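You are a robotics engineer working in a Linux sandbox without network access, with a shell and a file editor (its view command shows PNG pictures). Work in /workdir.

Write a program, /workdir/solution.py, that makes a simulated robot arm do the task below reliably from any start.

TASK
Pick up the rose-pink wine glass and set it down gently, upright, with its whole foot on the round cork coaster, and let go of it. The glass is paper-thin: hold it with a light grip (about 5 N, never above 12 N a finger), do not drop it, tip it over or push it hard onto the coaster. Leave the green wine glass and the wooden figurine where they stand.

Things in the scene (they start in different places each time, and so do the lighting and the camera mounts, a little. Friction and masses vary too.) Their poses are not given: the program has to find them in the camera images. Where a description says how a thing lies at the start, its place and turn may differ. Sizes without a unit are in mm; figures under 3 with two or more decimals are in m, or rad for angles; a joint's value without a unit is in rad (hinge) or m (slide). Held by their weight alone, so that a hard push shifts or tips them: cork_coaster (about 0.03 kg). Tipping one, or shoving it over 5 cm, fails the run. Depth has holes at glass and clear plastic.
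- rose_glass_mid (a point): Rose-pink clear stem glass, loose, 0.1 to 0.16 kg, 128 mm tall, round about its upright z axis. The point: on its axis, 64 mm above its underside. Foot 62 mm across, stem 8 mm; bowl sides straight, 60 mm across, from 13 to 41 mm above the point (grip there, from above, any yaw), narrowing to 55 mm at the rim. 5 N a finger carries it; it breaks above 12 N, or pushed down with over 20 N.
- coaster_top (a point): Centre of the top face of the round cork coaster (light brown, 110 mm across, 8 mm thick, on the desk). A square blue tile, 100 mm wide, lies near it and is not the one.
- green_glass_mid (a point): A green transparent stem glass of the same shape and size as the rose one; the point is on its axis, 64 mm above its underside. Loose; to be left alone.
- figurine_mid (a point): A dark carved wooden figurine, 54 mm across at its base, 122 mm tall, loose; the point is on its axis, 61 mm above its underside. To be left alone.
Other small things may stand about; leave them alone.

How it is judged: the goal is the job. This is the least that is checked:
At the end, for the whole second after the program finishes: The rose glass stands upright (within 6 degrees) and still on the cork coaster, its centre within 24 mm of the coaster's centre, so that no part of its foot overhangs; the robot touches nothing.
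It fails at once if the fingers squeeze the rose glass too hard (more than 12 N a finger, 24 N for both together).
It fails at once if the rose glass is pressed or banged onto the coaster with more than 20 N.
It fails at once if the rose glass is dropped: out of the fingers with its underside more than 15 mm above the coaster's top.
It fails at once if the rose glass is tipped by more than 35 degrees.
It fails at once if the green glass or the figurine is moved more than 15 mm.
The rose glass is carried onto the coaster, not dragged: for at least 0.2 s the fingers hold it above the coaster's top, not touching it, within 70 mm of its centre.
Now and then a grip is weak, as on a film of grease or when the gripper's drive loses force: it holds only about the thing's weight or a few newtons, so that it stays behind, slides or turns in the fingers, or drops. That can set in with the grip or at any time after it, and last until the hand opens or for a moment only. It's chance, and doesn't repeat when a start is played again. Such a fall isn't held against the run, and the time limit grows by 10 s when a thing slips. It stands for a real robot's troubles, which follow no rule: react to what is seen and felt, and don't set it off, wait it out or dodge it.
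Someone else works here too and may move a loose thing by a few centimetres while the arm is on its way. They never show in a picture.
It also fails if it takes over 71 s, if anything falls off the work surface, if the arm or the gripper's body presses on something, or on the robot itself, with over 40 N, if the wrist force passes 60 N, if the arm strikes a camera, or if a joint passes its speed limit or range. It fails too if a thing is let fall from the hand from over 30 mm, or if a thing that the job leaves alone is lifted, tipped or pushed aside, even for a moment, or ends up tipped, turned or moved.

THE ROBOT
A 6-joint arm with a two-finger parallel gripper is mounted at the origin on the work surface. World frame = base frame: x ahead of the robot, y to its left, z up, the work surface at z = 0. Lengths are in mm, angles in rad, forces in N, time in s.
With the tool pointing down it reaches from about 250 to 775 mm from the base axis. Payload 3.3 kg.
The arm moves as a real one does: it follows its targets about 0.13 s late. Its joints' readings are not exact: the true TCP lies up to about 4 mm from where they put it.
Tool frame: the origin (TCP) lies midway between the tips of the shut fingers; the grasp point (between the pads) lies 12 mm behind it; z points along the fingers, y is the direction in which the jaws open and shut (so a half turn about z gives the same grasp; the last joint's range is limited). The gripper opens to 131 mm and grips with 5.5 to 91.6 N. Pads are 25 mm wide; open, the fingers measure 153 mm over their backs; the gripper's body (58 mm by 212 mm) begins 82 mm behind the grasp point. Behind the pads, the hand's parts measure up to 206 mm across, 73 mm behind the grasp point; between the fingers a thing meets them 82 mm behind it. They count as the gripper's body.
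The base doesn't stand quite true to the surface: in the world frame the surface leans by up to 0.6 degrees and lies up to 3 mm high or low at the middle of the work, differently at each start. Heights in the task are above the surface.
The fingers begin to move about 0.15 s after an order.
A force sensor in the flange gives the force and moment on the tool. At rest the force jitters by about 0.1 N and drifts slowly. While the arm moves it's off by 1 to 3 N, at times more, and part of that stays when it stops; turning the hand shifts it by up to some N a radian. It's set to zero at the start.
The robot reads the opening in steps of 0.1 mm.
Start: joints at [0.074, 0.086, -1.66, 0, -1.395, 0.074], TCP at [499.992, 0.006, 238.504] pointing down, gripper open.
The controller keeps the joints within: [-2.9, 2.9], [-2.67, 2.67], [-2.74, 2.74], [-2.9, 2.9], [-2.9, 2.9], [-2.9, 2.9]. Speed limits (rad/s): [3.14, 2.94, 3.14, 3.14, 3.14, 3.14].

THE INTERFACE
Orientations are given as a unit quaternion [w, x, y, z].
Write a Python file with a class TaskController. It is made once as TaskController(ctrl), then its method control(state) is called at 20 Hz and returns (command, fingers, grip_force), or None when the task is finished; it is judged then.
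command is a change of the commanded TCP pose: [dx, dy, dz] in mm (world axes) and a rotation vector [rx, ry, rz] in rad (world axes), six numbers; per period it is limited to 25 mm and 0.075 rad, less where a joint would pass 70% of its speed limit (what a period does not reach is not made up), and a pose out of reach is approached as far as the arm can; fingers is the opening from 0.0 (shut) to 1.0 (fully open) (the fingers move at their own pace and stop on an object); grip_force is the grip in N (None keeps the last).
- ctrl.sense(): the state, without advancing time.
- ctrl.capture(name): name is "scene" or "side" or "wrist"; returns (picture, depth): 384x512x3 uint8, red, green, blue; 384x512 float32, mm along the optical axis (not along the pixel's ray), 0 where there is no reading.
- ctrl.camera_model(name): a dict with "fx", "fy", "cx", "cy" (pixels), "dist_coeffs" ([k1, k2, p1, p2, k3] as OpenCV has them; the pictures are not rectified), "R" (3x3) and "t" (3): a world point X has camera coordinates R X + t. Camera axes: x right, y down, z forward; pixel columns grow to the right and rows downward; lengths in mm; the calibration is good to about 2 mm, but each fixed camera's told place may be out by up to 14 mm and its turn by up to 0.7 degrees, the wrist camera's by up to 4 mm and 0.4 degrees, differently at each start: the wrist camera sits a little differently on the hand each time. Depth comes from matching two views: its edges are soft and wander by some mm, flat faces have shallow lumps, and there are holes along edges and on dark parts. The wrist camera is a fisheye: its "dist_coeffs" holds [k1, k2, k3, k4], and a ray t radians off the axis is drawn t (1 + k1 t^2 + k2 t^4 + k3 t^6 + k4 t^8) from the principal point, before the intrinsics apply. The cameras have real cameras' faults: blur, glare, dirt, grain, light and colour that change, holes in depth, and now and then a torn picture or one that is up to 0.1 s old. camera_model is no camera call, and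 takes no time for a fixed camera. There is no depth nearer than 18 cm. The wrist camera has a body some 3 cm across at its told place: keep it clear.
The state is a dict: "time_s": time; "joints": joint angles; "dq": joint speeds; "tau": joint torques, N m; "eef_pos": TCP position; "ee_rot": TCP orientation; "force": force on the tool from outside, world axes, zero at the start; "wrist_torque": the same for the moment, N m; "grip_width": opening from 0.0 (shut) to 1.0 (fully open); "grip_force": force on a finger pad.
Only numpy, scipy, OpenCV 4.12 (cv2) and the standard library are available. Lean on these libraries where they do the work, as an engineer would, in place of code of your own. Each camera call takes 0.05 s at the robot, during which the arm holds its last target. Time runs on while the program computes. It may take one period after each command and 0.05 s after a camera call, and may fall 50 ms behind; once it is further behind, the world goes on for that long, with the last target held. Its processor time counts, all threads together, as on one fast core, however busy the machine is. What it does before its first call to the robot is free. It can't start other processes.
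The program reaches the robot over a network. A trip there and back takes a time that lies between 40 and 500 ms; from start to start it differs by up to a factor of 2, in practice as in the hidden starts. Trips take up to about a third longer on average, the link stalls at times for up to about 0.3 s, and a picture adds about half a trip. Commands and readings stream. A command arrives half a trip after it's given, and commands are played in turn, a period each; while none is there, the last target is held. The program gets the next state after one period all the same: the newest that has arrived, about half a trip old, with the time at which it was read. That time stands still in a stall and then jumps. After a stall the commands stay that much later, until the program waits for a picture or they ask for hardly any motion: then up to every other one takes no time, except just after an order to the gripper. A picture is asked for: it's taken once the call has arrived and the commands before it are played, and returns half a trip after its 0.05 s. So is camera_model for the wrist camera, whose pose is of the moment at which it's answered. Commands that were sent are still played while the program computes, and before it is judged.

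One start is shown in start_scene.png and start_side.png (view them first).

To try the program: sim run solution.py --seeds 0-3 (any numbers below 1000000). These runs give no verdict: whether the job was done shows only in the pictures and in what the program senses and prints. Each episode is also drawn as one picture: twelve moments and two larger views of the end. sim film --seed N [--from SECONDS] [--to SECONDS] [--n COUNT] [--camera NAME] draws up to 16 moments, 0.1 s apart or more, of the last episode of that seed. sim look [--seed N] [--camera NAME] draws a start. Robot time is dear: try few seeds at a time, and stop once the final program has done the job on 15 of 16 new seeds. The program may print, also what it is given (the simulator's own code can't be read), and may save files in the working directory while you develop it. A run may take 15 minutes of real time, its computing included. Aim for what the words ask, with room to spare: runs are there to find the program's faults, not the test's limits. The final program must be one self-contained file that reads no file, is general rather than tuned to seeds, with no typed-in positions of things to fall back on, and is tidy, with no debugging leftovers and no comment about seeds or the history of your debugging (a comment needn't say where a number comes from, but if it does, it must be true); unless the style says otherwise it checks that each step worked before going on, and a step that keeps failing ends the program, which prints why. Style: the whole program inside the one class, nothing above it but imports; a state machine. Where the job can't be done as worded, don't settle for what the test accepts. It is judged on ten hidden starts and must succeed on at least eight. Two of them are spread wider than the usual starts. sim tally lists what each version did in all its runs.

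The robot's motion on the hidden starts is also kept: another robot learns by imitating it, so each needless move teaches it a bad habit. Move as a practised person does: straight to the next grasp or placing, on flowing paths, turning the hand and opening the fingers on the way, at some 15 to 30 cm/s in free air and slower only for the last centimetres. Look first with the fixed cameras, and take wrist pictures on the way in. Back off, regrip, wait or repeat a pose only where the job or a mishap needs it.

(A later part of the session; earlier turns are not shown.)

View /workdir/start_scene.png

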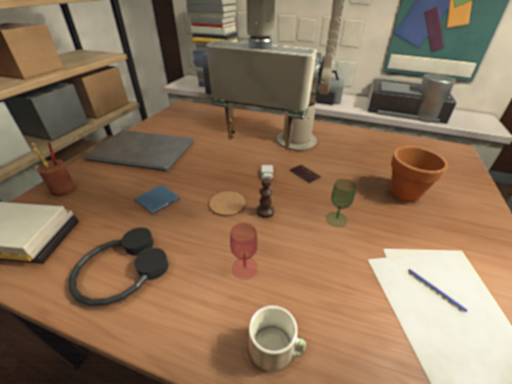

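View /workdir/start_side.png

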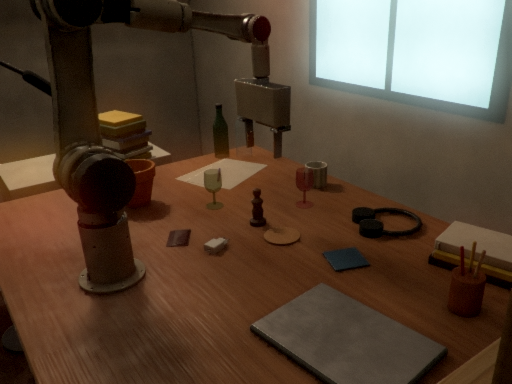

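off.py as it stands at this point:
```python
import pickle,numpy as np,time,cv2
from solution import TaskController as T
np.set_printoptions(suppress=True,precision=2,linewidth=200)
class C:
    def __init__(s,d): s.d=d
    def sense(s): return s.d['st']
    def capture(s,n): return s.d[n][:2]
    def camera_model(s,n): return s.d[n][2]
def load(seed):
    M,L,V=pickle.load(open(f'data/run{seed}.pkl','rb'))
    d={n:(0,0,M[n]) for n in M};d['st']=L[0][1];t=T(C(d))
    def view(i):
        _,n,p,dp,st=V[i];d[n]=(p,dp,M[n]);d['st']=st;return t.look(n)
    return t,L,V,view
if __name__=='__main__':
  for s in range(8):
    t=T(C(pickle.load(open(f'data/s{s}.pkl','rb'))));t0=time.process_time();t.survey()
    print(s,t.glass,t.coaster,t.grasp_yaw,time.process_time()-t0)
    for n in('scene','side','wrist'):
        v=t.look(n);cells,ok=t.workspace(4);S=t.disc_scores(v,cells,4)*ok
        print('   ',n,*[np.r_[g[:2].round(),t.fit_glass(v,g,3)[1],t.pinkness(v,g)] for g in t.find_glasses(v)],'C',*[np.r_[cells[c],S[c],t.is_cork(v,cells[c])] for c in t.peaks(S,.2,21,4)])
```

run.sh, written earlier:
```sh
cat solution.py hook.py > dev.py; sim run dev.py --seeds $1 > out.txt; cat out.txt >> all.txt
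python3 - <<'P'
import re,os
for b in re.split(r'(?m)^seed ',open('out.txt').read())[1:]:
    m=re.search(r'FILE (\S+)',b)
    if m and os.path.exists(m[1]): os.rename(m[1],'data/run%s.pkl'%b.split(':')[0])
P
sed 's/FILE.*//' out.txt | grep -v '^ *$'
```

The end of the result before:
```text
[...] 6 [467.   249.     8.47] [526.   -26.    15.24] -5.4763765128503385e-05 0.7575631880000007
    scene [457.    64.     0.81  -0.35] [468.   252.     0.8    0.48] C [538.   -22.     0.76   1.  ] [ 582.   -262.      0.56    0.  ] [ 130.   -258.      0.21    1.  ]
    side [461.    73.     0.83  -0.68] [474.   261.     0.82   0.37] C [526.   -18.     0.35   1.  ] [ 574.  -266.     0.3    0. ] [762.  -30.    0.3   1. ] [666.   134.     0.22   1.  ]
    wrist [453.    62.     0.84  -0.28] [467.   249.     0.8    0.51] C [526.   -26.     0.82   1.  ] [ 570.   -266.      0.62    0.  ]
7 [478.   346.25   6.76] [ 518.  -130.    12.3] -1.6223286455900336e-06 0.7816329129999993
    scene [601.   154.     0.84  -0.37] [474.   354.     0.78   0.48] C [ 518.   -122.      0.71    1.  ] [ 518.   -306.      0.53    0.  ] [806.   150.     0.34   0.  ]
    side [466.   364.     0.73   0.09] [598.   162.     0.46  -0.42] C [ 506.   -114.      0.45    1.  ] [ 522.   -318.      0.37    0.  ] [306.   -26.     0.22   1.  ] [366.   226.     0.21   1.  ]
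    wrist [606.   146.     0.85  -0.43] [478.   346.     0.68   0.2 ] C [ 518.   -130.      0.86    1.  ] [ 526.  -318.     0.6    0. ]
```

```bash
cd /workdir; bash run.sh 0-1; cat > log.py <<'E'
import pickle,sys,numpy as np
np.set_printoptions(suppress=True,precision=1,linewidth=200)
M,L,V=pickle.load(open(f'data/run{sys.argv[1]}.pkl','rb'))
a,b=map(float,sys.argv[2:4])
for n,s,r in L:
    if a<=s['time_s']<=b: print(n,'%.2f'%s['time_s'],s['eef_pos'],'F',s['force'],'w%.1f g%.1f dq%.3f'%(s['grip_width']*131,s['grip_force'],abs(s['dq']).max()),r and ('dz%.1f o%.0f'%(r[0][2],r[1]*131)))
E
python3 log.py 0 2 30
```

```text
seed 0: ran (15.52 s, 0.07 s of it while the program computed)
  peaks (forces smoothed over 0.04 s; joint_speed as a share of its limit): {'wrist_N': 12.56, 'joint_speed': 0.17}
  printed:
    G [508.5 315.2   8.5] 0.62 tcp [499.8   0.  238.1] yaw -0.00
    >aim 0.88 
    G [509.2 316.    7.4] 0.79 tcp [508.6 314.7 179.4] yaw -0.00
    >confirm 3.12 G [509.  315.5   6.8] 0.59 tcp [509.6 316.7  87.2] yaw 0.00
    >grip 4.44 >carry 5.69 C [ 454.  -257.    11.1] 0.57 from [ 454.  -254.    10.7]
    >lower 10.69 >release 11.99 >verify 12.84 C [ 454.  -257.    12.4] 0.59 from [ 454.  -257.    11.1]
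    G [ 453.8 -256.2   12.4] 0.84 tcp [ 453.6 -257.   178.5] yaw 0.00
    Done [-0.2  0.8  0. ]
seed 1: ran (13.22 s, 0.11 s of it while the program computed)
  peaks (forces smoothed over 0.04 s; joint_speed as a share of its limit): {'wrist_N': 12.66, 'joint_speed': 0.2}
  printed:
    G [641.2  84.2  -0.8] 0.84 tcp [499.7   0.  238.1] yaw 0.00
    >aim 0.93 
    G [641.5  84.   -0.2] 0.66 tcp [641.4  84.1 170.3] yaw -0.00
    >confirm 2.73 G [641.   84.   -0.5] 0.53 tcp [641.9  84.3  79.5] yaw 0.00
    >grip 4.06 >carry 5.31 C [573.  -71.    8.1] 0.59 from [574.  -70.    7.8]
    >lower 8.21 >release 9.61 >verify 10.51 C [573.  -71.    8.6] 0.57 from [573.  -71.    8.1]
    G [572.5 -66.5   8.6] 0.83 tcp [572.7 -70.7 174.6] yaw 0.00
    Done [-0.5  4.5  0. ]
seed 0 drawn, picture: /workdir/pics/film_10_0.png
seed 1 drawn, picture: /workdir/pics/film_10_1.png
2 run
aim 2.00 [502.2 151.5 209. ] F [-0.  -0.5  0.3] w131.0 g0.0 dq0.450 dz-2.4 o131
aim 2.05 [502.5 164.3 206.7] F [ 1.4 -0.1  0.2] w131.0 g0.0 dq0.442 dz-2.4 o131
aim 2.10 [502.9 177.  204.2] F [-0.4 -0.2  0.9] w131.0 g0.0 dq0.434 dz-2.4 o131
aim 2.15 [503.2 189.7 201.8] F [-0.9  0.7 -0.7] w131.0 g0.0 dq0.425 dz-2.4 o131
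aim 2.20 [503.6 202.4 199.4] F [-1.6 -0.6  0.1] w131.0 g0.0 dq0.418 dz-2.1 o131
aim 2.25 [503.9 215.1 197. ] F [ 0.4 -0.2  0.9] w131.0 g0.0 dq0.409 dz-1.8 o131
aim 2.30 [504.3 227.9 194.6] F [-0.2  1.1  0.8] w131.0 g0.0 dq0.401 dz-1.5 o131
aim 2.35 [504.6 240.6 192.2] F [ 0.1 -0.1 -0.4] w131.0 g0.0 dq0.392 dz-1.2 o131
aim 2.40 [505.  253.3 189.9] F [-0.  -0.  -0.9] w131.0 g0.0 dq0.377 dz-0.8 o131
aim 2.45 [505.4 265.6 187.5] F [-0.3  1.4 -0.6] w131.0 g0.0 dq0.350 dz-0.5 o131
aim 2.50 [505.7 277.  185.2] F [-0.7  0.5 -0.5] w131.0 g0.0 dq0.312 dz-0.2 o131
aim 2.55 [505.9 287.1 183.2] F [-0.3  0.7 -0.4] w131.0 g0.0 dq0.269 dz-0.0 o131
aim 2.60 [506.4 295.8 181.5] F [-0.6  0.1 -0.5] w131.0 g0.0 dq0.230 dz0.0 o131
aim 2.65 [506.9 302.7 180.2] F [ 0.4  0.9 -0.3] w131.0 g0.0 dq0.186 dz0.0 o131
aim 2.70 [507.3 307.9 179.4] F [-0.1  1.6 -1. ] w131.0 g0.0 dq0.137 dz0.0 o131
aim 2.75 [507.6 311.3 178.8] F [ 0.   1.3 -0.8] w131.0 g0.0 dq0.085 dz0.0 o131
aim 2.80 [507.9 313.2 178.6] F [ 0.4  0.5 -0.7] w131.0 g0.0 dq0.043 dz0.0 o131
aim 2.85 [508.  314.1 178.6] F [-0.2 -0.3 -0. ] w131.0 g0.0 dq0.023 dz-0.9 o131
confirm 3.17 [508.7 314.8 179.4] F [-0.2 -0.1 -0.6] w131.0 g0.0 dq0.005 dz-2.6 o131
confirm 3.22 [508.7 314.8 179.3] F [ 0.2 -0.3  0.1] w131.0 g0.0 dq0.008 dz-4.4 o131
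confirm 3.27 [508.6 315.  179.1] F [0.2 0.  0.1] w131.0 g0.0 dq0.009 dz-6.1 o131
confirm 3.32 [508.8 315.1 179. ] F [ 0.1 -0.5 -0.2] w131.0 g0.0 dq0.010 dz-7.9 o131
confirm 3.37 [509.  315.3 178.8] F [-0.4 -0.8  0.2] w131.0 g0.0 dq0.025 dz-9.6 o131
confirm 3.42 [509.5 315.8 178.3] F [-0.8 -0.4  0.5] w131.0 g0.0 dq0.073 dz-11.4 o131
confirm 3.47 [510.6 316.7 177.2] F [-0.5  0.3  1.2] w131.0 g0.0 dq0.132 dz-12.1 o131
confirm 3.52 [511.7 317.6 174.2] F [0.5 0.6 1.1] w131.0 g0.0 dq0.193 dz-10.5 o131
confirm 3.57 [511.9 317.9 168.7] F [ 0.2 -1.   1.7] w131.0 g0.0 dq0.255 dz-8.8 o131
confirm 3.62 [511.6 317.9 160.8] F [-0.5 -0.1  0.2] w131.0 g0.0 dq0.318 dz-7.0 o131
confirm 3.67 [511.2 317.7 151. ] F [-0.6 -0.1  0.5] w131.0 g0.0 dq0.376 dz-5.3 o131
confirm 3.72 [510.9 317.6 140.1] F [-0.6 -0.3  0.3] w131.0 g0.0 dq0.410 dz-3.5 o131
confirm 3.77 [510.6 317.4 128.9] F [ 0.2 -0.5  0.4] w131.0 g0.0 dq0.395 dz-1.7 o131
confirm 3.82 [510.2 317.1 118.2] F [ 1.4  0.2 -0.6] w131.0 g0.0 dq0.359 dz-0.3 o131
confirm 3.87 [509.8 316.9 108.8] F [ 0.6  0.3 -1.3] w131.0 g0.0 dq0.307 dz0.0 o131
confirm 3.92 [509.5 316.6 100.9] F [ 0.2  0.3 -2. ] w131.0 g0.0 dq0.246 dz0.0 o131
confirm 3.97 [509.3 316.5  95. ] F [-0.3  0.  -1.5] w131.0 g0.0 dq0.184 dz0.0 o131
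confirm 4.02 [509.2 316.4  90.9] F [-0.6  0.9 -0.7] w131.0 g0.0 dq0.119 dz0.0 o131
confirm 4.07 [509.2 316.4  88.6] F [-0.2  0.1  0.1] w131.0 g0.0 dq0.067 dz0.0 o131
confirm 4.12 [509.4 316.5  87.8] F [ 0.1 -0.3 -0.4] w131.0 g0.0 dq0.036 dz0.0 o131
confirm 4.17 [509.6 316.7  87.7] F [-0.3 -0.1  0. ] w131.0 g0.0 dq0.020 dz0.0 o131
grip 4.49 [509.5 316.6  87.2] F [-0.2  0.3 -0.3] w131.0 g0.0 dq0.001 dz0.0 o123
grip 4.54 [509.5 316.6  87.1] F [-0.2  0.1  0. ] w131.0 g0.0 dq0.002 dz0.0 o115
grip 4.59 [509.5 316.6  87.1] F [ 0.2  0.2 -0.1] w131.0 g0.0 dq0.001 dz0.0 o107
grip 4.64 [509.4 316.6  87.1] F [ 0.1 -0.1  0.1] w131.0 g0.0 dq0.002 dz0.0 o99
grip 4.69 [509.4 316.6  87.1] F [-0.2  0.   0.1] w131.0 g0.0 dq0.001 dz0.0 o91
grip 4.74 [509.4 316.6  87. ] F [-0.2  0.1  0.1] w131.0 g0.0 dq0.001 dz0.0 o83
grip 4.79 [509.4 316.6  87. ] F [-0.1 -0.1  0. ] w130.7 g0.0 dq0.001 dz0.0 o75
grip 4.84 [509.4 316.5  87. ] F [-0.1  0.3  0.2] w125.9 g0.0 dq0.001 dz0.0 o74
grip 4.89 [509.4 316.6  87. ] F [ 0.   0.1 -0.2] w118.9 g0.0 dq0.008 dz0.0 o72
grip 4.94 [509.4 316.5  87. ] F [0.  0.1 0.2] w111.4 g0.0 dq0.001 dz0.0 o70
grip 4.99 [509.4 316.5  87. ] F [ 0.1 -0.2  0.1] w103.5 g0.0 dq0.002 dz0.0 o69
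grip 5.04 [509.4 316.5  87. ] F [-0.4 -0.3 -0. ] w95.4 g0.0 dq0.001 dz0.0 o68
grip 5.09 [509.4 316.5  87. ] F [-0.   0.2 -0. ] w87.6 g0.0 dq0.001 dz0.0 o66
grip 5.14 [509.4 316.5  87. ] F [-0.2  0.1 -0.1] w79.5 g0.0 dq0.001 dz0.0 o64
grip 5.19 [509.4 316.5  87. ] F [-0.1  0.   0. ] w75.4 g0.0 dq0.001 dz0.0 o63
grip 5.24 [509.4 316.5  87. ] F [-0.2  0.1  0. ] w72.9 g0.0 dq0.001 dz0.0 o62
grip 5.29 [509.4 316.5  87. ] F [-0.2  0.1  0.2] w71.1 g0.0 dq0.001 dz0.0 o60
grip 5.34 [509.4 316.5  87. ] F [-0.1 -0.1  0.2] w69.5 g0.0 dq0.001 dz0.0 o58
grip 5.39 [509.4 316.5  87. ] F [-0.2  0.1  0. ] w68.0 g0.0 dq0.002 dz0.0 o57
grip 5.44 [509.4 316.5  87. ] F [-0.5  0.2  0.2] w66.5 g0.0 dq0.002 dz0.0 o56
grip 5.49 [509.4 316.5  87. ] F [ 0.1 -0.   0.2] w64.9 g0.0 dq0.001 dz0.0 o54
grip 5.54 [509.4 316.5  87. ] F [-0.  -0.1 -0.3] w63.4 g0.0 dq0.002 dz0.0 o52
grip 5.59 [509.4 316.5  87. ] F [-0.7 -0.7  0.2] w62.0 g0.2 dq0.005 dz0.0 o51
grip 5.64 [509.4 316.4  87. ] F [-0.3 -0.8  0.1] w60.5 g0.2 dq0.002 dz0.0 o50
grip 5.69 [509.4 316.4  87. ] F [-0.2  0.1 -0. ] w59.7 g5.5 dq0.002 dz1.9 o48
carry 5.74 [509.4 316.4  87. ] F [0.2 0.3 0. ] w59.7 g5.5 dq0.001 dz1.9 o48
carry 5.79 [509.4 316.4  87. ] F [ 0.  -0.   0.2] w59.7 g5.5 dq0.000 dz4.1 o48
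carry 5.84 [509.4 316.4  87. ] F [0.2 0.1 0. ] w59.7 g5.5 dq0.002 dz6.1 o48
carry 5.89 [509.4 316.4  87. ] F [-0.4  0.2 -0.1] w59.7 g5.5 dq0.001 dz7.8 o48
carry 5.94 [509.4 316.4  87. ] F [-0.1  0.3 -0.3] w59.7 g5.5 dq0.002 dz9.6 o48
carry 5.99 [509.4 316.4  87. ] F [-0.   0.6 -0.4] w59.7 g5.5 dq0.001 dz11.4 o48
carry 6.04 [508.8 315.9  87.2] F [ 0.9  0.3 -2.4] w59.7 g5.5 dq0.126 dz12.8 o48
carry 6.09 [507.1 314.8  89.2] F [-0.   0.2 -3.9] w59.7 g5.5 dq0.226 dz13.0 o48
carry 6.14 [506.3 314.2  94.2] F [-1.2 -0.  -3.4] w59.7 g5.5 dq0.270 dz13.0 o48
carry 6.19 [506.7 314.5 102.3] F [-0.7 -1.  -3.1] w59.7 g5.5 dq0.323 dz13.0 o48
carry 6.24 [507.6 315.1 112.5] F [-1.1  0.1 -2.3] w59.7 g5.5 dq0.378 dz12.9 o48
carry 6.29 [508.2 315.5 124. ] F [-1.3 -1.3 -1.4] w59.7 g5.5 dq0.435 dz11.9 o48
carry 6.34 [508.6 315.8 136.3] F [-0.8 -0.4 -1.5] w59.7 g5.5 dq0.473 dz10.1 o48
carry 6.39 [508.8 315.9 149.1] F [-0.3 -0.3 -2.2] w59.7 g5.5 dq0.493 dz8.3 o48
carry 6.44 [509.  316.1 162. ] F [-0.9  0.2 -2.6] w59.7 g5.5 dq0.504 dz6.6 o48
carry 6.49 [509.1 316.2 175.1] F [-1.5  0.2 -3. ] w59.7 g5.5 dq0.504 dz4.7 o48
carry 6.54 [509.3 316.3 187.8] F [-1.3 -1.1 -1.1] w59.7 g5.5 dq0.481 dz3.3 o48
carry 6.59 [509.5 316.5 199.8] F [-0.6 -0.5 -1.9] w59.7 g5.5 dq0.436 dz2.5 o48
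carry 6.64 [509.8 316.6 210.4] F [ 0.4 -0.3 -0.4] w59.7 g5.5 dq0.381 dz1.7 o48
carry 6.69 [509.9 316.7 219.5] F [1.9 0.3 0.1] w59.7 g5.5 dq0.318 dz1.0 o48
carry 6.74 [509.8 316.6 226.7] F [ 0.   0.2 -0.1] w59.7 g5.5 dq0.248 dz0.3 o48
carry 6.79 [509.1 316.1 232.1] F [-0.3  1.1 -0.9] w59.7 g5.5 dq0.180 dz0.1 o48
carry 6.84 [508.3 313.9 236.1] F [-1.2  0.6 -2.3] w59.7 g5.5 dq0.129 dz0.1 o48
carry 6.89 [508.5 310.  240.1] F [-0.1  1.4  0.2] w59.7 g5.5 dq0.188 dz0.1 o48
carry 6.94 [508.6 303.6 243.1] F [ 0.2  2.2 -0.1] w59.7 g5.5 dq0.249 dz0.1 o48
carry 6.99 [508.  294.5 244.7] F [ 0.9  1.6 -0.2] w59.7 g5.5 dq0.334 dz0.1 o48
carry 7.04 [506.3 283.1 245.3] F [ 0.1  0.6 -0.4] w59.7 g5.5 dq0.400 dz0.1 o48
carry 7.09 [504.2 270.6 245.5] F [-0.8  1.4 -0.6] w59.7 g5.5 dq0.424 dz0.1 o48
carry 7.14 [502.1 257.5 245.7] F [-0.7  1.   0.4] w59.7 g5.5 dq0.420 dz0.1 o48
carry 7.19 [500.8 244.6 246. ] F [-0.3  0.9 -0.1] w59.7 g5.5 dq0.403 dz0.1 o48
carry 7.24 [499.6 231.8 246.2] F [ 0.3  1.1 -2.5] w59.7 g5.5 dq0.391 dz0.1 o48
carry 7.29 [498.4 218.9 246.4] F [-1.   0.2 -2.1] w59.7 g5.5 dq0.399 dz0.1 o48
carry 7.34 [497.2 205.9 246.6] F [ 1.6 -0.3 -1.1] w59.7 g5.5 dq0.411 dz0.1 o48
carry 7.39 [495.9 193.  246.7] F [-0.7  1.   0.7] w59.7 g5.5 dq0.420 dz0.1 o48
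carry 7.44 [494.7 180.1 246.8] F [-1.  2. -2.] w59.7 g5.5 dq0.431 dz0.1 o48
carry 7.49 [493.4 167.2 246.9] F [-0.4  1.1 -0.2] w59.7 g5.5 dq0.440 dz0.1 o48
carry 7.54 [492.1 154.3 247. ] F [ 0.2  1.4 -1.9] w59.7 g5.5 dq0.450 dz0.1 o48
carry 7.59 [490.9 141.4 247.1] F [-0.1  0.4 -1.9] w59.7 g5.5 dq0.459 dz0.1 o48
carry 7.64 [489.6 128.5 247.1] F [-0.5 -0.1 -1.8] w59.7 g5.5 dq0.467 dz0.1 o48
carry 7.69 [488.3 115.6 247.2] F [-1.   0.9 -0.9] w59.7 g5.5 dq0.476 dz0.1 o48
carry 7.74 [487.1 102.7 247.4] F [-0.6  1.  -1.1] w59.7 g5.5 dq0.486 dz0.1 o48
carry 7.79 [485.8  89.8 247.4] F [ 0.   1.1 -1.1] w59.7 g5.5 dq0.494 dz0.1 o48
carry 7.84 [484.5  76.9 247.5] F [ 0.5  0.8 -1.1] w59.7 g5.5 dq0.501 dz0.1 o48
carry 7.89 [483.3  64.  247.6] F [ 0.8  1.4 -0.7] w59.7 g5.5 dq0.508 dz0.1 o48
carry 7.94 [482.   51.1 247.7] F [-0.8  1.  -0.3] w59.7 g5.5 dq0.516 dz0.1 o48
carry 7.99 [480.8  38.3 247.8] F [-1.8 -0.6 -1.8] w59.7 g5.5 dq0.522 dz0.1 o48
carry 8.04 [479.5  25.4 247.9] F [-0.5  0.7 -2. ] w59.7 g5.5 dq0.528 dz0.1 o48
carry 8.09 [478.3  12.5 247.9] F [-0.5  1.  -0.7] w59.7 g5.5 dq0.532 dz0.1 o48
carry 8.14 [477.   -0.4 248. ] F [-1.3 -0.2 -1.3] w59.7 g5.5 dq0.537 dz0.1 o48
carry 8.19 [475.8 -13.3 248.1] F [-0.4  1.6 -0.9] w59.7 g5.5 dq0.540 dz0.1 o48
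carry 8.24 [474.6 -26.2 248.2] F [ 0.2  0.6 -0.8] w59.7 g5.5 dq0.543 dz0.1 o48
carry 8.29 [473.4 -39.  248.3] F [ 1.1  0.3 -2.1] w59.7 g5.5 dq0.545 dz0.1 o48
carry 8.34 [472.2 -51.9 248.4] F [-0.5 -0.5 -0. ] w59.7 g5.5 dq0.545 dz0.1 o48
carry 8.39 [470.6 -64.8 248.4] F [ 0.2 -0.1 -0.3] w59.7 g5.5 dq0.546 dz0.1 o48
carry 8.44 [468.6 -77.6 248.4] F [-1.  -0.4 -1.5] w59.7 g5.5 dq0.545 dz0.1 o48
carry 8.49 [466.6 -90.4 248.4] F [-0.9  0.8 -0.7] w59.7 g5.5 dq0.545 dz0.1 o48
carry 8.54 [ 465.  -103.2  248.6] F [-0.2  0.4 -1.9] w59.7 g5.5 dq0.542 dz0.1 o48
carry 8.59 [ 463.8 -116.   248.9] F [-0.1  0.2 -2.4] w59.7 g5.5 dq0.540 dz0.1 o48
carry 8.64 [ 462.8 -128.9  249.1] F [-0.2 -1.8 -1.8] w59.7 g5.5 dq0.536 dz0.1 o48
carry 8.69 [ 461.8 -141.8  249.3] F [-0.4 -0.1 -1.5] w59.7 g5.5 dq0.531 dz-0.0 o48
carry 8.74 [ 460.7 -154.7  249.4] F [ 1.1  0.3 -0.8] w59.7 g5.5 dq0.526 dz-1.1 o48
carry 8.79 [ 459.7 -167.5  249.4] F [ 1.3  0.5 -1.6] w59.7 g5.5 dq0.520 dz-2.6 o48
carry 8.84 [ 458.7 -180.4  249.5] F [-0.8  0.3 -2.2] w59.7 g5.5 dq0.505 dz-4.2 o48
carry 8.89 [ 457.7 -192.8  249.6] F [-0.7 -1.4 -1.4] w59.7 g5.5 dq0.473 dz-5.8 o48
carry 8.94 [ 456.8 -204.4  249.6] F [-1.4 -1.4 -1.6] w59.7 g5.5 dq0.423 dz-7.8 o48
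carry 8.99 [ 455.9 -214.5  249.3] F [-0.4 -1.8  0.4] w59.7 g5.5 dq0.362 dz-10.0 o48
carry 9.04 [ 454.5 -223.   248.3] F [-0.3 -1.1  0.2] w59.7 g5.5 dq0.304 dz-12.0 o48
carry 9.09 [ 453.  -230.   246.1] F [-1.8 -0.9  0.4] w59.7 g5.5 dq0.254 dz-13.0 o48
carry 9.14 [ 452.9 -236.3  242.4] F [-0.6  0.2 -0.6] w59.7 g5.5 dq0.219 dz-12.8 o48
carry 9.19 [ 454.3 -242.2  237.8] F [ 0.1 -1.6 -0.2] w59.7 g5.5 dq0.294 dz-11.4 o48
carry 9.24 [ 455.7 -247.2  231.4] F [ 0.5 -0.4 -0. ] w59.7 g5.5 dq0.361 dz-9.7 o48
carry 9.29 [ 456.1 -250.6  222.3] F [ 0.9 -1.  -0.7] w59.7 g5.5 dq0.417 dz-7.9 o48
carry 9.34 [ 455.9 -252.7  211.2] F [ 0.8 -0.2 -0.5] w59.7 g5.5 dq0.473 dz-6.2 o48
carry 9.39 [ 455.4 -253.7  198.8] F [-1.4 -0.7 -0.1] w59.7 g5.5 dq0.494 dz-4.2 o48
carry 9.44 [ 454.9 -254.1  186.4] F [-0.4  0.6  0.1] w59.7 g5.5 dq0.477 dz-1.9 o48
carry 9.49 [ 454.4 -254.1  174.8] F [-1.4  0.2 -1.4] w59.7 g5.5 dq0.433 dz-1.9 o48
carry 9.54 [ 454.  -253.9  164.5] F [ 0.2  0.1 -3.6] w59.7 g5.5 dq0.378 dz-0.1 o48
carry 9.59 [ 453.8 -253.9  155.9] F [ 1.3 -0.3 -1.5] w59.7 g5.5 dq0.313 dz0.0 o48
carry 9.64 [ 453.7 -253.8  149. ] F [ 1.3 -1.1 -1.8] w59.7 g5.5 dq0.241 dz0.0 o48
carry 9.69 [ 453.7 -253.8  144. ] F [ 0.4  0.1 -2.3] w59.7 g5.5 dq0.176 dz0.0 o48
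carry 9.74 [ 453.8 -253.9  140.6] F [-0.4  0.1 -2.1] w59.7 g5.5 dq0.119 dz0.0 o48
carry 9.79 [ 454.  -254.   138.6] F [-0.5  0.4 -1.8] w59.7 g5.5 dq0.067 dz0.0 o48
carry 9.84 [ 454.1 -254.1  137.7] F [ 0.   0.1 -1.1] w59.7 g5.5 dq0.035 dz0.0 o48
carry 9.89 [ 454.2 -254.3  137.3] F [-0.5 -0.1 -1.2] w59.7 g5.5 dq0.019 dz-0.9 o48
lower 10.74 [ 453.9 -253.9  135.7] F [ 0.1 -0.1 -1. ] w59.7 g5.5 dq0.001 dz-2.6 o48
lower 10.79 [ 453.9 -253.9  135.7] F [-0.1  0.  -1.1] w59.7 g5.5 dq0.002 dz-4.3 o48
lower 10.84 [ 453.9 -253.9  135.7] F [ 0.1  0.1 -1.1] w59.7 g5.5 dq0.001 dz-6.1 o48
lower 10.89 [ 453.9 -253.9  135.6] F [-0.  -0.  -0.6] w59.7 g5.5 dq0.005 dz-7.7 o48
lower 10.94 [ 454.  -254.   135.4] F [ 0.1 -0.1 -0.8] w59.7 g5.5 dq0.030 dz-7.1 o48
lower 10.99 [ 454.3 -254.2  134.5] F [-0.2  0.4 -0.7] w59.7 g5.5 dq0.080 dz-5.3 o48
lower 11.04 [ 454.6 -254.7  132.4] F [ 0.2 -0.1  0.2] w59.7 g5.5 dq0.138 dz-3.6 o48
lower 11.09 [ 454.8 -255.2  128.6] F [ 0.1 -0.7 -0.1] w59.7 g5.5 dq0.202 dz-1.8 o48
lower 11.14 [ 454.8 -255.9  123.1] F [-1.1 -0.   0.1] w59.7 g5.5 dq0.253 dz-0.5 o48
lower 11.19 [ 454.5 -256.3  116.3] F [-0.9  0.7 -1.5] w59.7 g5.5 dq0.263 dz-0.4 o48
lower 11.24 [ 453.9 -256.5  109.3] F [-0.1  0.5 -1.9] w59.7 g5.5 dq0.233 dz-0.4 o48
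lower 11.29 [ 453.2 -256.4  103.2] F [-0.8 -0.4 -2.4] w59.7 g5.5 dq0.181 dz-0.4 o48
lower 11.34 [ 452.7 -256.3   98.8] F [-0.5  0.4 -2.7] w59.7 g5.5 dq0.123 dz-0.4 o48
lower 11.39 [ 452.6 -256.4   96.3] F [-0.3  0.  -2. ] w59.7 g5.5 dq0.075 dz-0.4 o48
lower 11.44 [ 452.9 -256.5   95.2] F [-0.1 -0.2 -2.4] w59.7 g5.5 dq0.049 dz-0.4 o48
lower 11.49 [ 453.5 -256.8   95.1] F [-0.3  0.3 -1.8] w59.7 g5.5 dq0.035 dz-0.4 o48
lower 11.54 [ 453.9 -257.    95.1] F [-0.  -0.  -1.6] w59.7 g5.5 dq0.025 dz-0.4 o48
lower 11.59 [ 454.3 -257.1   95. ] F [-0.1  0.4 -0.7] w59.7 g5.5 dq0.020 dz-0.4 o48
lower 11.64 [ 454.4 -257.2   94.9] F [-0.4 -0.  -0.6] w59.7 g5.5 dq0.018 dz-0.4 o48
lower 11.69 [ 454.3 -257.2   94.5] F [-0.4 -0.  -0.7] w59.7 g5.5 dq0.017 dz-0.4 o48
lower 11.74 [ 454.3 -257.2   94.1] F [ 0.1 -0.4 -1.2] w59.7 g5.5 dq0.017 dz-0.4 o48
lower 11.79 [ 454.1 -257.1   93.5] F [ 0.1  0.1 -1.6] w59.7 g5.5 dq0.019 dz-0.4 o48
lower 11.84 [ 454.1 -257.1   93. ] F [-0.2 -0.2 -1.2] w59.7 g5.5 dq0.015 dz-0.4 o48
lower 11.89 [ 454.  -257.    92.5] F [ 0.6 -0.4 -1.6] w59.7 g5.5 dq0.016 dz-0.4 o48
lower 11.94 [ 454. -257.   92.] F [ 0.4  0.4 -1.3] w59.7 g5.5 dq0.015 dz-0.4 o48
lower 11.99 [ 454.1 -257.    91.7] F [0.2 2.8 8.8] w59.7 g5.5 dq0.004 dz0.0 o48
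release 12.04 [ 454.2 -256.9   91.7] F [-0.9  2.8  9.1] w59.7 g5.5 dq0.005 dz0.0 o48
release 12.09 [ 454.2 -256.9   91.7] F [-1.2  4.  11.2] w59.7 g5.5 dq0.003 dz0.0 o48
release 12.14 [ 454.3 -256.9   91.6] F [-1.9  3.9 11.9] w59.7 g5.5 dq0.007 dz0.0 o48
release 12.19 [ 454.4 -256.9   91.4] F [-2.1  3.8 11. ] w59.7 g5.5 dq0.013 dz0.0 o48
release 12.24 [ 454.6 -257.    91.2] F [-2.   4.2 11. ] w59.7 g5.5 dq0.009 dz0.0 o48
release 12.29 [ 454.5 -256.9   91. ] F [-1.9  4.5 11.2] w59.7 g5.5 dq0.007 dz0.0 o48
release 12.34 [ 454.5 -256.9   90.8] F [-1.5  4.7 11.3] w59.7 g5.5 dq0.005 dz0.0 o110
release 12.39 [ 454.5 -257.    90.8] F [-1.5  4.8 11.9] w59.7 g5.5 dq0.001 dz0.0 o110
release 12.44 [ 454.5 -257.    90.8] F [-1.9  5.1 11.9] w59.7 g5.5 dq0.002 dz0.0 o110
release 12.49 [ 454.5 -257.    90.8] F [-1.7  4.9 12.1] w59.7 g5.5 dq0.001 dz0.0 o110
release 12.54 [ 454.5 -256.9   90.8] F [-1.7  4.6 11.7] w59.7 g5.5 dq0.001 dz0.0 o110
release 12.59 [ 454.5 -257.    90.8] F [-1.9  4.9 11.7] w59.7 g5.5 dq0.001 dz0.0 o110
release 12.64 [ 454.5 -257.    90.8] F [0.6 0.6 1.7] w60.1 g0.1 dq0.025 dz0.0 o110
release 12.69 [ 454.7 -257.1   90.3] F [-0.5 -0.3 -0.2] w66.2 g0.0 dq0.031 dz0.0 o110
release 12.74 [ 454.5 -257.    89.8] F [-0.3  0.   0.3] w76.0 g0.0 dq0.011 dz0.0 o110
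release 12.79 [ 454.2 -256.8   89.4] F [-0.   0.7  0. ] w87.0 g0.0 dq0.007 dz0.0 o110
release 12.84 [ 454.1 -256.8   89.2] F [0.1 0.2 0.3] w98.4 g0.0 dq0.002 dz0.9 o110
verify 12.89 [ 454.  -256.8   89.1] F [0.  0.1 0.3] w105.9 g0.0 dq0.002 dz2.6 o110
verify 12.94 [ 454.1 -256.8   89.1] F [0.1 0.2 0.2] w108.6 g0.0 dq0.001 dz4.4 o110
verify 12.99 [ 454.  -256.8   89.1] F [0.2 0.1 0.6] w109.5 g0.0 dq0.002 dz6.1 o110
verify 13.04 [ 454.  -256.8   89.1] F [0.1 0.3 0.5] w109.8 g0.0 dq0.001 dz7.9 o110
verify 13.09 [ 454.  -256.8   89.1] F [0.  0.3 0.2] w109.9 g0.0 dq0.001 dz9.6 o110
verify 13.14 [ 454.1 -256.8   89.1] F [0.3 0.2 0.3] w109.9 g0.0 dq0.002 dz11.4 o110
verify 13.19 [ 453.2 -256.4   89.4] F [ 0.6  0.2 -0.9] w109.9 g0.0 dq0.143 dz11.9 o110
verify 13.24 [ 451.3 -255.5   91.6] F [-0.7  0.4 -2.4] w109.9 g0.0 dq0.245 dz10.2 o110
verify 13.29 [ 450.6 -255.1   96.8] F [-0.3  0.4 -2.8] w109.9 g0.0 dq0.295 dz8.5 o110
verify 13.34 [ 451.1 -255.4  105. ] F [ 0.5  0.  -1.2] w109.9 g0.0 dq0.346 dz6.7 o110
verify 13.39 [ 451.9 -255.8  114.9] F [ 0.9 -0.2 -1. ] w109.9 g0.0 dq0.403 dz5.0 o110
verify 13.44 [ 452.6 -256.1  126. ] F [-0.8  1.2  0.4] w109.9 g0.0 dq0.439 dz3.2 o110
verify 13.49 [ 453.2 -256.3  137.2] F [-1.3  0.6 -0.3] w109.9 g0.0 dq0.425 dz1.4 o110
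verify 13.54 [ 453.7 -256.6  147.7] F [-0.3  1.2  0.1] w109.9 g0.0 dq0.383 dz0.2 o110
verify 13.59 [ 454.1 -256.8  156.8] F [ 0.2  0.1 -0.3] w109.9 g0.0 dq0.327 dz0.0 o110
verify 13.64 [ 454.3 -256.9  164.4] F [-0.8  0.1  0.1] w109.9 g0.0 dq0.266 dz0.0 o110
verify 13.69 [ 454.3 -256.9  170.1] F [0.2 0.7 1. ] w109.9 g0.0 dq0.202 dz0.0 o110
verify 13.74 [ 454.4 -256.9  174.1] F [-0.4  0.2  1. ] w109.9 g0.0 dq0.129 dz0.0 o110
verify 13.79 [ 454.3 -256.9  176.4] F [-0.5 -0.5  0.9] w109.9 g0.0 dq0.074 dz0.0 o110
verify 13.84 [ 454.1 -256.8  177.4] F [-0.3 -0.   0.2] w109.9 g0.0 dq0.040 dz0.0 o110
verify 13.89 [ 453.8 -256.8  177.7] F [-0.1  0.4 -0.2] w109.9 g0.0 dq0.023 None
```

```bash
cd /workdir; cat > vv.py <<'E'
from off import *
import sys
T_=[]
for s in sys.argv[1:]:
    t,L,V,view=load(s)
    for i in range(3,len(V)):
        v=view(i)
        h=cv2.applyColorMap(np.clip((v.height+20)*255/50,0,255).astype(np.uint8),cv2.COLORMAP_JET);h[v.depth==0]=0
        im=np.vstack([v.picture[90:300,120:420,::-1],h[90:300,120:420]]).copy()
        cv2.putText(im,f"{s} {V[i][0]} {V[i][4]['time_s']:.1f}",(3,14),0,.5,(255,255,255));T_.append(im)
while len(T_)%6:T_.append(0*T_[0])
cv2.imwrite('m.png',np.vstack([np.hstack(T_[i:i+6]) for i in range(0,len(T_),6)]))
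E
python3 vv.py 0 1; python3 log.py 1 4.9 5.9;python3 log.py 1 9.1 10.6
```

View /workdir/m.png

View /workdir/pics/film_10_0.png

```text
grip 4.91 [641.7  84.2  79.3] F [-0.2  0.4 -0.1] w71.8 g0.0 dq0.001 dz0.0 o60
grip 4.96 [641.7  84.2  79.3] F [-0.4  0.4 -0.1] w70.0 g0.0 dq0.001 dz0.0 o58
grip 5.01 [641.6  84.2  79.3] F [-0.3  0.6 -0.2] w68.5 g0.0 dq0.002 dz0.0 o57
grip 5.06 [641.7  84.2  79.3] F [-0.   0.3  0.3] w66.9 g0.1 dq0.001 dz0.0 o56
grip 5.11 [641.6  84.2  79.2] F [ 0.1 -0.   0. ] w65.5 g0.1 dq0.001 dz0.0 o54
grip 5.16 [641.6  84.1  79.2] F [ 0.   0.  -0.1] w64.0 g0.1 dq0.001 dz0.0 o52
grip 5.21 [641.7  84.1  79.3] F [0.  0.  0.1] w62.5 g0.1 dq0.002 dz0.0 o51
grip 5.26 [641.7  84.1  79.2] F [-0.2  0.3  0.2] w60.9 g0.1 dq0.001 dz0.0 o50
grip 5.31 [641.6  84.1  79.3] F [-0.1  0.5  0.1] w59.7 g5.5 dq0.002 dz1.1 o48
carry 5.36 [641.6  84.1  79.3] F [-0.1  0.7  0. ] w59.7 g5.5 dq0.001 dz2.4 o48
carry 5.41 [641.6  84.1  79.3] F [-0.1  0.3 -0.1] w59.7 g5.5 dq0.001 dz4.4 o48
carry 5.46 [641.6  84.1  79.2] F [ 0.   0.5 -0.1] w59.7 g5.5 dq0.001 dz6.1 o48
carry 5.51 [641.7  84.2  79.3] F [0.1 0.4 0. ] w59.7 g5.5 dq0.002 dz7.9 o48
carry 5.56 [641.7  84.1  79.2] F [0.1 0.4 0. ] w59.7 g5.5 dq0.002 dz9.6 o48
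carry 5.61 [641.6  84.1  79.2] F [-0.1  0.4  0.1] w59.7 g5.5 dq0.002 dz10.9 o48
carry 5.66 [641.5  84.1  79.3] F [ 1.1  0.7 -1. ] w59.7 g5.5 dq0.049 dz9.6 o48
carry 5.71 [639.8  83.8  80.2] F [-0.2 -0.  -4.2] w59.7 g5.5 dq0.193 dz7.8 o48
carry 5.76 [638.1  83.5  83.8] F [-0.9  0.5 -4.1] w59.7 g5.5 dq0.251 dz6.1 o48
carry 5.81 [638.   83.5  90.8] F [-1.  -0.2 -3.9] w59.7 g5.5 dq0.293 dz4.3 o48
carry 5.86 [639.   83.6 100.5] F [ 0.3 -0.1 -2.1] w59.7 g5.5 dq0.332 dz3.3 o48
lower 9.11 [573.3 -70.8  92. ] F [ 0.2 -0.3 -1.1] w59.7 g5.5 dq0.021 dz-0.4 o48
lower 9.16 [573.5 -70.8  91.9] F [ 0.1 -0.1 -0.8] w59.7 g5.5 dq0.020 dz-0.4 o48
lower 9.21 [573.5 -70.8  91.6] F [-0.  -0.  -0.5] w59.7 g5.5 dq0.014 dz-0.4 o48
lower 9.26 [573.4 -70.8  91.2] F [ 0.1  0.3 -0.7] w59.7 g5.5 dq0.016 dz-0.4 o48
lower 9.31 [573.3 -70.8  90.7] F [ 0.   0.5 -1.2] w59.7 g5.5 dq0.015 dz-0.4 o48
lower 9.36 [573.2 -70.8  90.1] F [-0.2 -0.1 -1.1] w59.7 g5.5 dq0.017 dz-0.4 o48
lower 9.41 [573.1 -70.8  89.5] F [-0.1  0.5 -1.1] w59.7 g5.5 dq0.015 dz-0.4 o48
lower 9.46 [573.1 -70.8  89.1] F [ 0.1  0.2 -1.6] w59.7 g5.5 dq0.016 dz-0.4 o48
lower 9.51 [573.1 -70.8  88.6] F [-0.   0.  -1.1] w59.7 g5.5 dq0.015 dz-0.4 o48
lower 9.56 [573.1 -70.8  88.2] F [ 0.4  0.3 -0.7] w59.7 g5.5 dq0.016 dz-0.4 o48
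lower 9.61 [573.1 -70.8  87.8] F [0.1 1.4 4.4] w59.7 g5.5 dq0.017 dz0.0 o48
release 9.66 [573.2 -70.8  87.8] F [-1.5  1.7  8.8] w59.7 g5.5 dq0.001 dz0.0 o48
release 9.71 [573.3 -70.8  87.8] F [-1.6  2.   9.3] w59.7 g5.5 dq0.008 dz0.0 o48
release 9.76 [573.4 -70.8  87.8] F [-2.6  1.8 10.5] w59.7 g5.5 dq0.005 dz0.0 o48
release 9.81 [573.5 -70.8  87.7] F [-2.7  2.1 12. ] w59.7 g5.5 dq0.010 dz0.0 o48
release 9.86 [573.7 -70.8  87.6] F [-2.9  2.2 12. ] w59.7 g5.5 dq0.009 dz0.0 o48
release 9.91 [573.8 -70.8  87.5] F [-3.1  2.1 11.8] w59.7 g5.5 dq0.006 dz0.0 o48
release 9.96 [573.8 -70.8  87.4] F [-3.1  2.1 12. ] w59.7 g5.5 dq0.003 dz0.0 o110
release 10.01 [573.8 -70.8  87.4] F [-3.2  2.1 12.3] w59.7 g5.5 dq0.001 dz0.0 o110
release 10.06 [573.8 -70.8  87.4] F [-3.3  2.1 12.3] w59.7 g5.5 dq0.001 dz0.0 o110
release 10.11 [573.8 -70.8  87.4] F [-3.6  2.2 12.7] w59.7 g5.5 dq0.001 dz0.0 o110
release 10.16 [573.8 -70.8  87.4] F [-3.1  1.8 12.3] w59.7 g5.5 dq0.001 dz0.0 o110
release 10.21 [573.8 -70.8  87.4] F [-3.3  2.3 12.5] w59.7 g5.5 dq0.002 dz0.0 o110
release 10.26 [573.8 -70.8  87.4] F [-3.1  2.3 12.2] w59.7 g5.5 dq0.001 dz0.0 o110
release 10.31 [574.  -70.8  87. ] F [0.9 0.1 1.3] w63.5 g0.0 dq0.036 dz0.0 o110
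release 10.36 [573.7 -70.8  86.2] F [0.5 0.3 0.6] w72.5 g0.0 dq0.017 dz0.0 o110
release 10.41 [573.2 -70.8  85.6] F [0.  0.2 0.2] w83.2 g0.0 dq0.011 dz0.0 o110
release 10.46 [573.  -70.8  85.3] F [0.1 0.4 0.2] w94.6 g0.0 dq0.006 dz0.0 o110
release 10.51 [572.9 -70.8  85.2] F [0.5 0.3 0.5] w104.3 g0.0 dq0.002 dz0.9 o110
verify 10.56 [572.9 -70.8  85.2] F [0.3 0.3 0.3] w107.9 g0.0 dq0.001 dz2.6 o110
```

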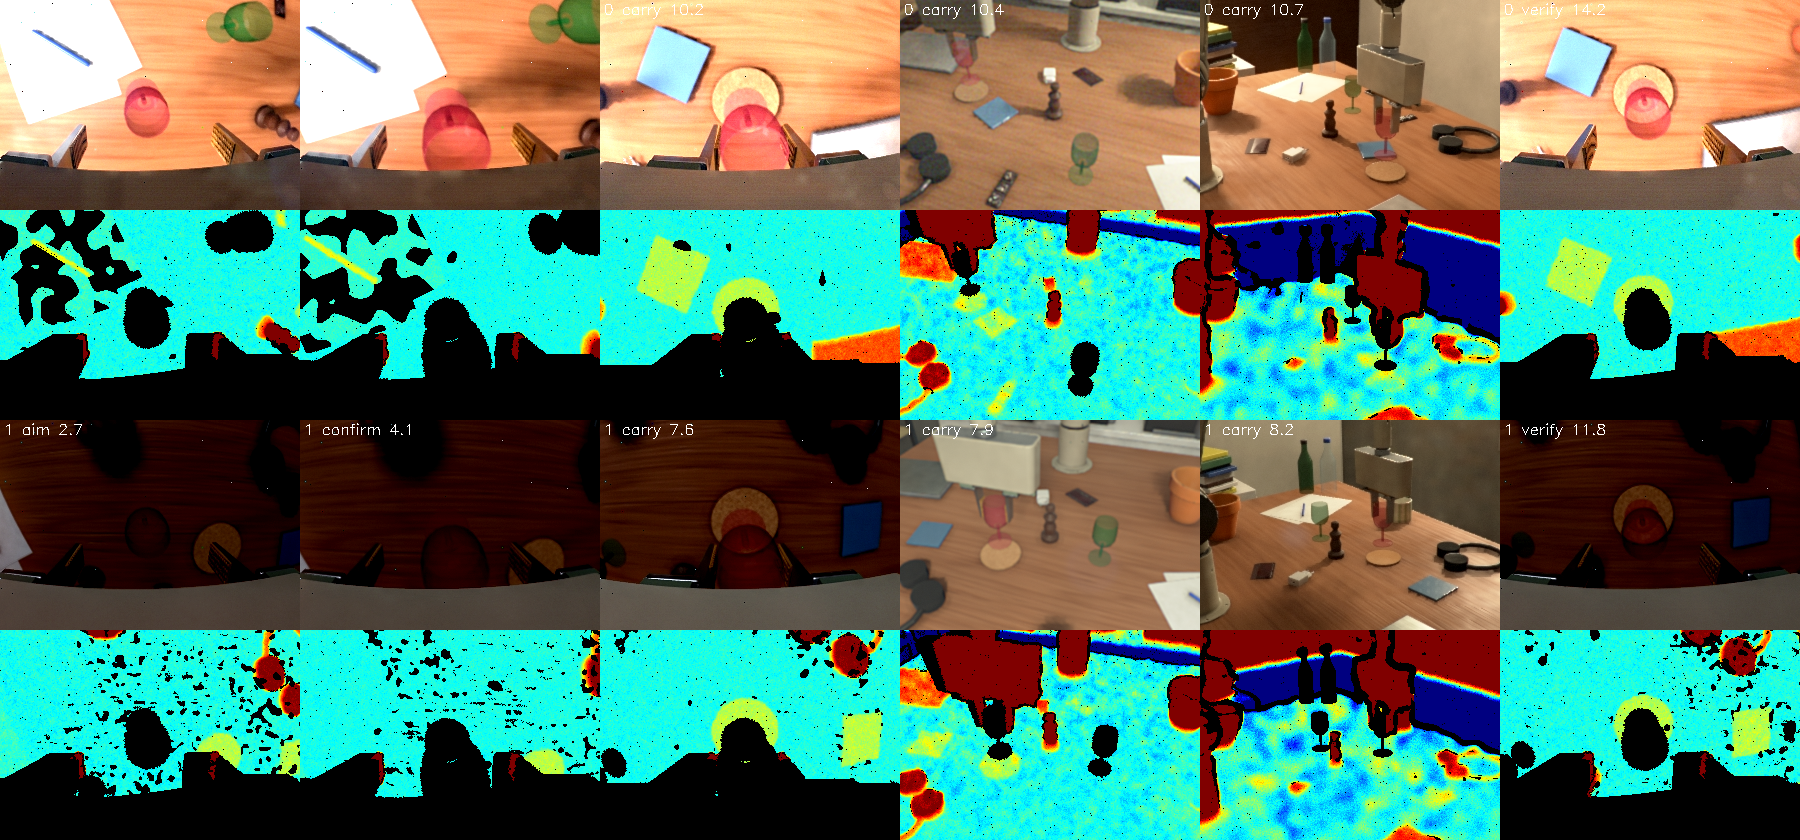

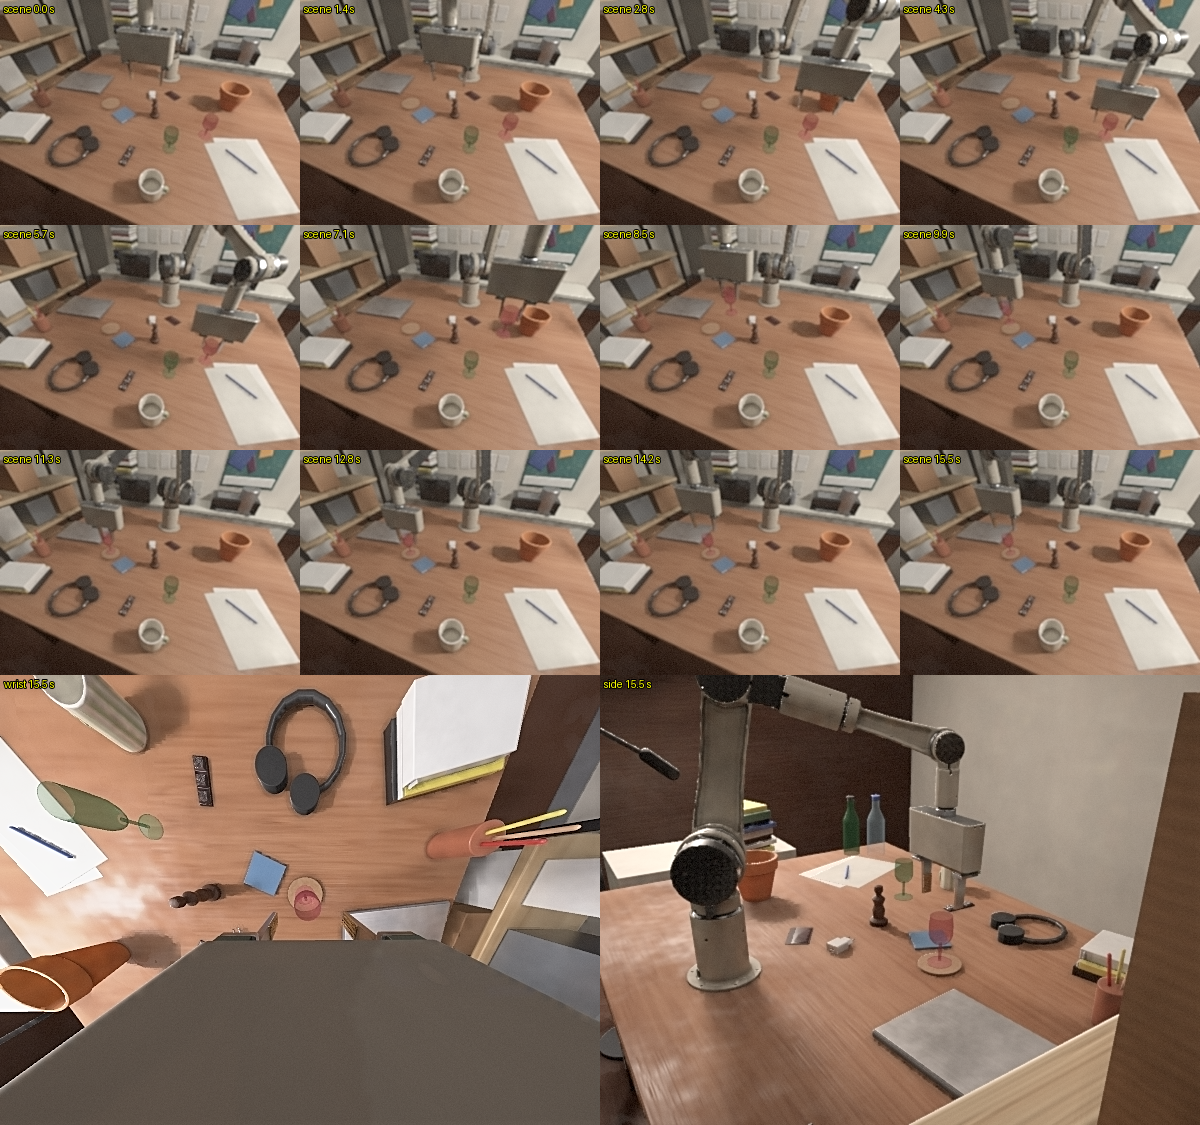

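```bash
cd /workdir; cat > t2.py <<'E'
from off import *
from scipy.spatial.transform import Rotation
def f(t,v):
    P=(v.points[v.depth>0]-t.tcp)@t.hand
    P=P[(abs(P[:,0])<25)&(abs(abs(P[:,1])-68)<20)&(abs(P[:,2])<25)]
    a,b=P[P[:,1]>0],P[P[:,1]<0]
    print(len(a),len(b),np.median(a,0),np.median(b,0),'mid',(np.median(a,0)+np.median(b,0))/2,'inner',np.r_[np.percentile(a[:,1],15)+np.percentile(b[:,1],85)]/2,'x',np.percentile(a[:,0],[3,97]),np.percentile(b[:,0],[3,97]))
for s in range(8):
    t=T(C(pickle.load(open(f'data/s{s}.pkl','rb'))));f(t,t.look('wrist'))
for s in (0,1):
    t,L,V,view=load(s)
    for i in (2,3,4): f(t,view(i))
    g=t.fit_glass(view(4),t.tcp,20)[0];held=(g-t.tcp)@t.hand;print('before',held)
    v=view(5);base=t.tcp+t.hand@held;X,n=t.outline(v,base)
    for sl in (-12,-8,-4,-2,0,2,4,8,16,30):
        G=t.grid(base,15,.5).reshape(-1,2);B=np.c_[G,np.full(len(G),base[2]-sl)];S=t.match(v,B[:,None]+X,n);print(sl,S.max().round(3),(B[S.argmax()]-t.tcp)@t.hand)
E
python3 t2.py
```

```text
156 109 [  0.5   65.45 -12.26] [  1.21 -66.19 -11.79] mid [  0.86  -0.37 -12.03] inner [-0.41] x [-11.41  10.54] [-15.72  10.01]
133 114 [ -0.48  61.85 -10.71] [  1.78 -70.88 -10.16] mid [  0.65  -4.51 -10.44] inner [-4.4] x [-9.95  9.36] [-9.86 10.11]
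161 128 [  0.8   65.02 -12.46] [  2.96 -66.1  -12.25] mid [  1.88  -0.54 -12.36] inner [-0.68] x [-11.65   9.19] [-14.83  10.19]
116 92 [  3.03  65.2  -10.04] [ -0.99 -68.31 -10.66] mid [  1.02  -1.56 -10.35] inner [-1.36] x [-9.71 12.29] [-17.05  12.41]
182 132 [ 3.75 64.72 -9.47] [  4.77 -67.19 -10.57] mid [  4.26  -1.24 -10.02] inner [-1.16] x [-8.23 13.15] [-10.21  13.07]
161 114 [  5.76  65.15 -10.83] [ 10.25 -65.93 -10.27] mid [  8.    -0.39 -10.55] inner [-0.4] x [-6.37 14.89] [-5.14 15.37]
126 83 [  1.84  65.86 -11.79] [  3.45 -66.25 -12.49] mid [  2.64  -0.2  -12.14] inner [-0.24] x [-9.37 11.52] [-11.56  11.81]
127 94 [  1.35  63.11 -12.23] [  2.28 -68.17 -11.4 ] mid [  1.82  -2.53 -11.82] inner [-2.63] x [-8.85 12.17] [-13.52  11.69]
153 104 [  0.71  65.35 -12.52] [  1.63 -66.27 -12.56] mid [  1.17  -0.46 -12.54] inner [-0.41] x [-11.19  10.28] [-12.08  10.19]
153 106 [  0.5   65.65 -11.7 ] [  0.66 -66.17 -12.77] mid [  0.58  -0.26 -12.24] inner [-0.21] x [-11.51  10.21] [-12.85  10.65]
152 110 [ -0.31  65.6  -12.14] [  2.12 -66.31 -12.37] mid [  0.91  -0.36 -12.26] inner [-0.38] x [-10.9   10.32] [-13.53  10.27]
before [-0.55  1.22 80.38]
-12 0.374 [ 1.46 -1.27 68.38]
-8 0.37 [ 0.96 -1.27 72.38]
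-4 0.387 [ 0.95 -0.77 76.38]
-2 0.402 [ 0.45 -0.78 78.38]
0 0.412 [-0.05 -0.78 80.38]
2 0.421 [-0.05 -0.78 82.38]
4 0.424 [-0.55 -0.78 84.38]
8 0.409 [-1.55 -0.78 88.38]
16 0.377 [-2.56 -0.79 96.38]
30 0.343 [ -5.56  -1.3  110.38]
145 127 [  0.43  61.89 -11.33] [  2.07 -70.29 -11.31] mid [  1.25  -4.2  -11.32] inner [-4.29] x [-10.25   9.26] [-13.44  10.33]
107 110 [  1.5   62.27 -11.33] [  2.98 -70.13 -11.43] mid [  2.24  -3.93 -11.38] inner [-4.03] x [-10.14   9.67] [-10.25  10.64]
132 126 [  1.64  62.07 -10.75] [  3.15 -70.28 -11.15] mid [  2.39  -4.11 -10.95] inner [-4.18] x [-10.66   9.57] [-11.93  10.4 ]
before [-0.98  0.49 79.91]
-12 0.417 [ 1.03 -4.51 67.91]
-8 0.419 [ 0.53 -4.51 71.91]
-4 0.425 [ 0.03 -4.01 75.91]
-2 0.426 [-0.47 -4.51 77.91]
0 0.424 [-0.97 -4.01 79.91]
2 0.422 [-0.97 -4.02 81.91]
4 0.42 [-1.48 -4.02 83.91]
8 0.408 [-1.98 -4.02 87.91]
16 0.382 [-2.98 -4.02 95.91]
30 0.334 [ -5.48  -4.03 109.91]
```

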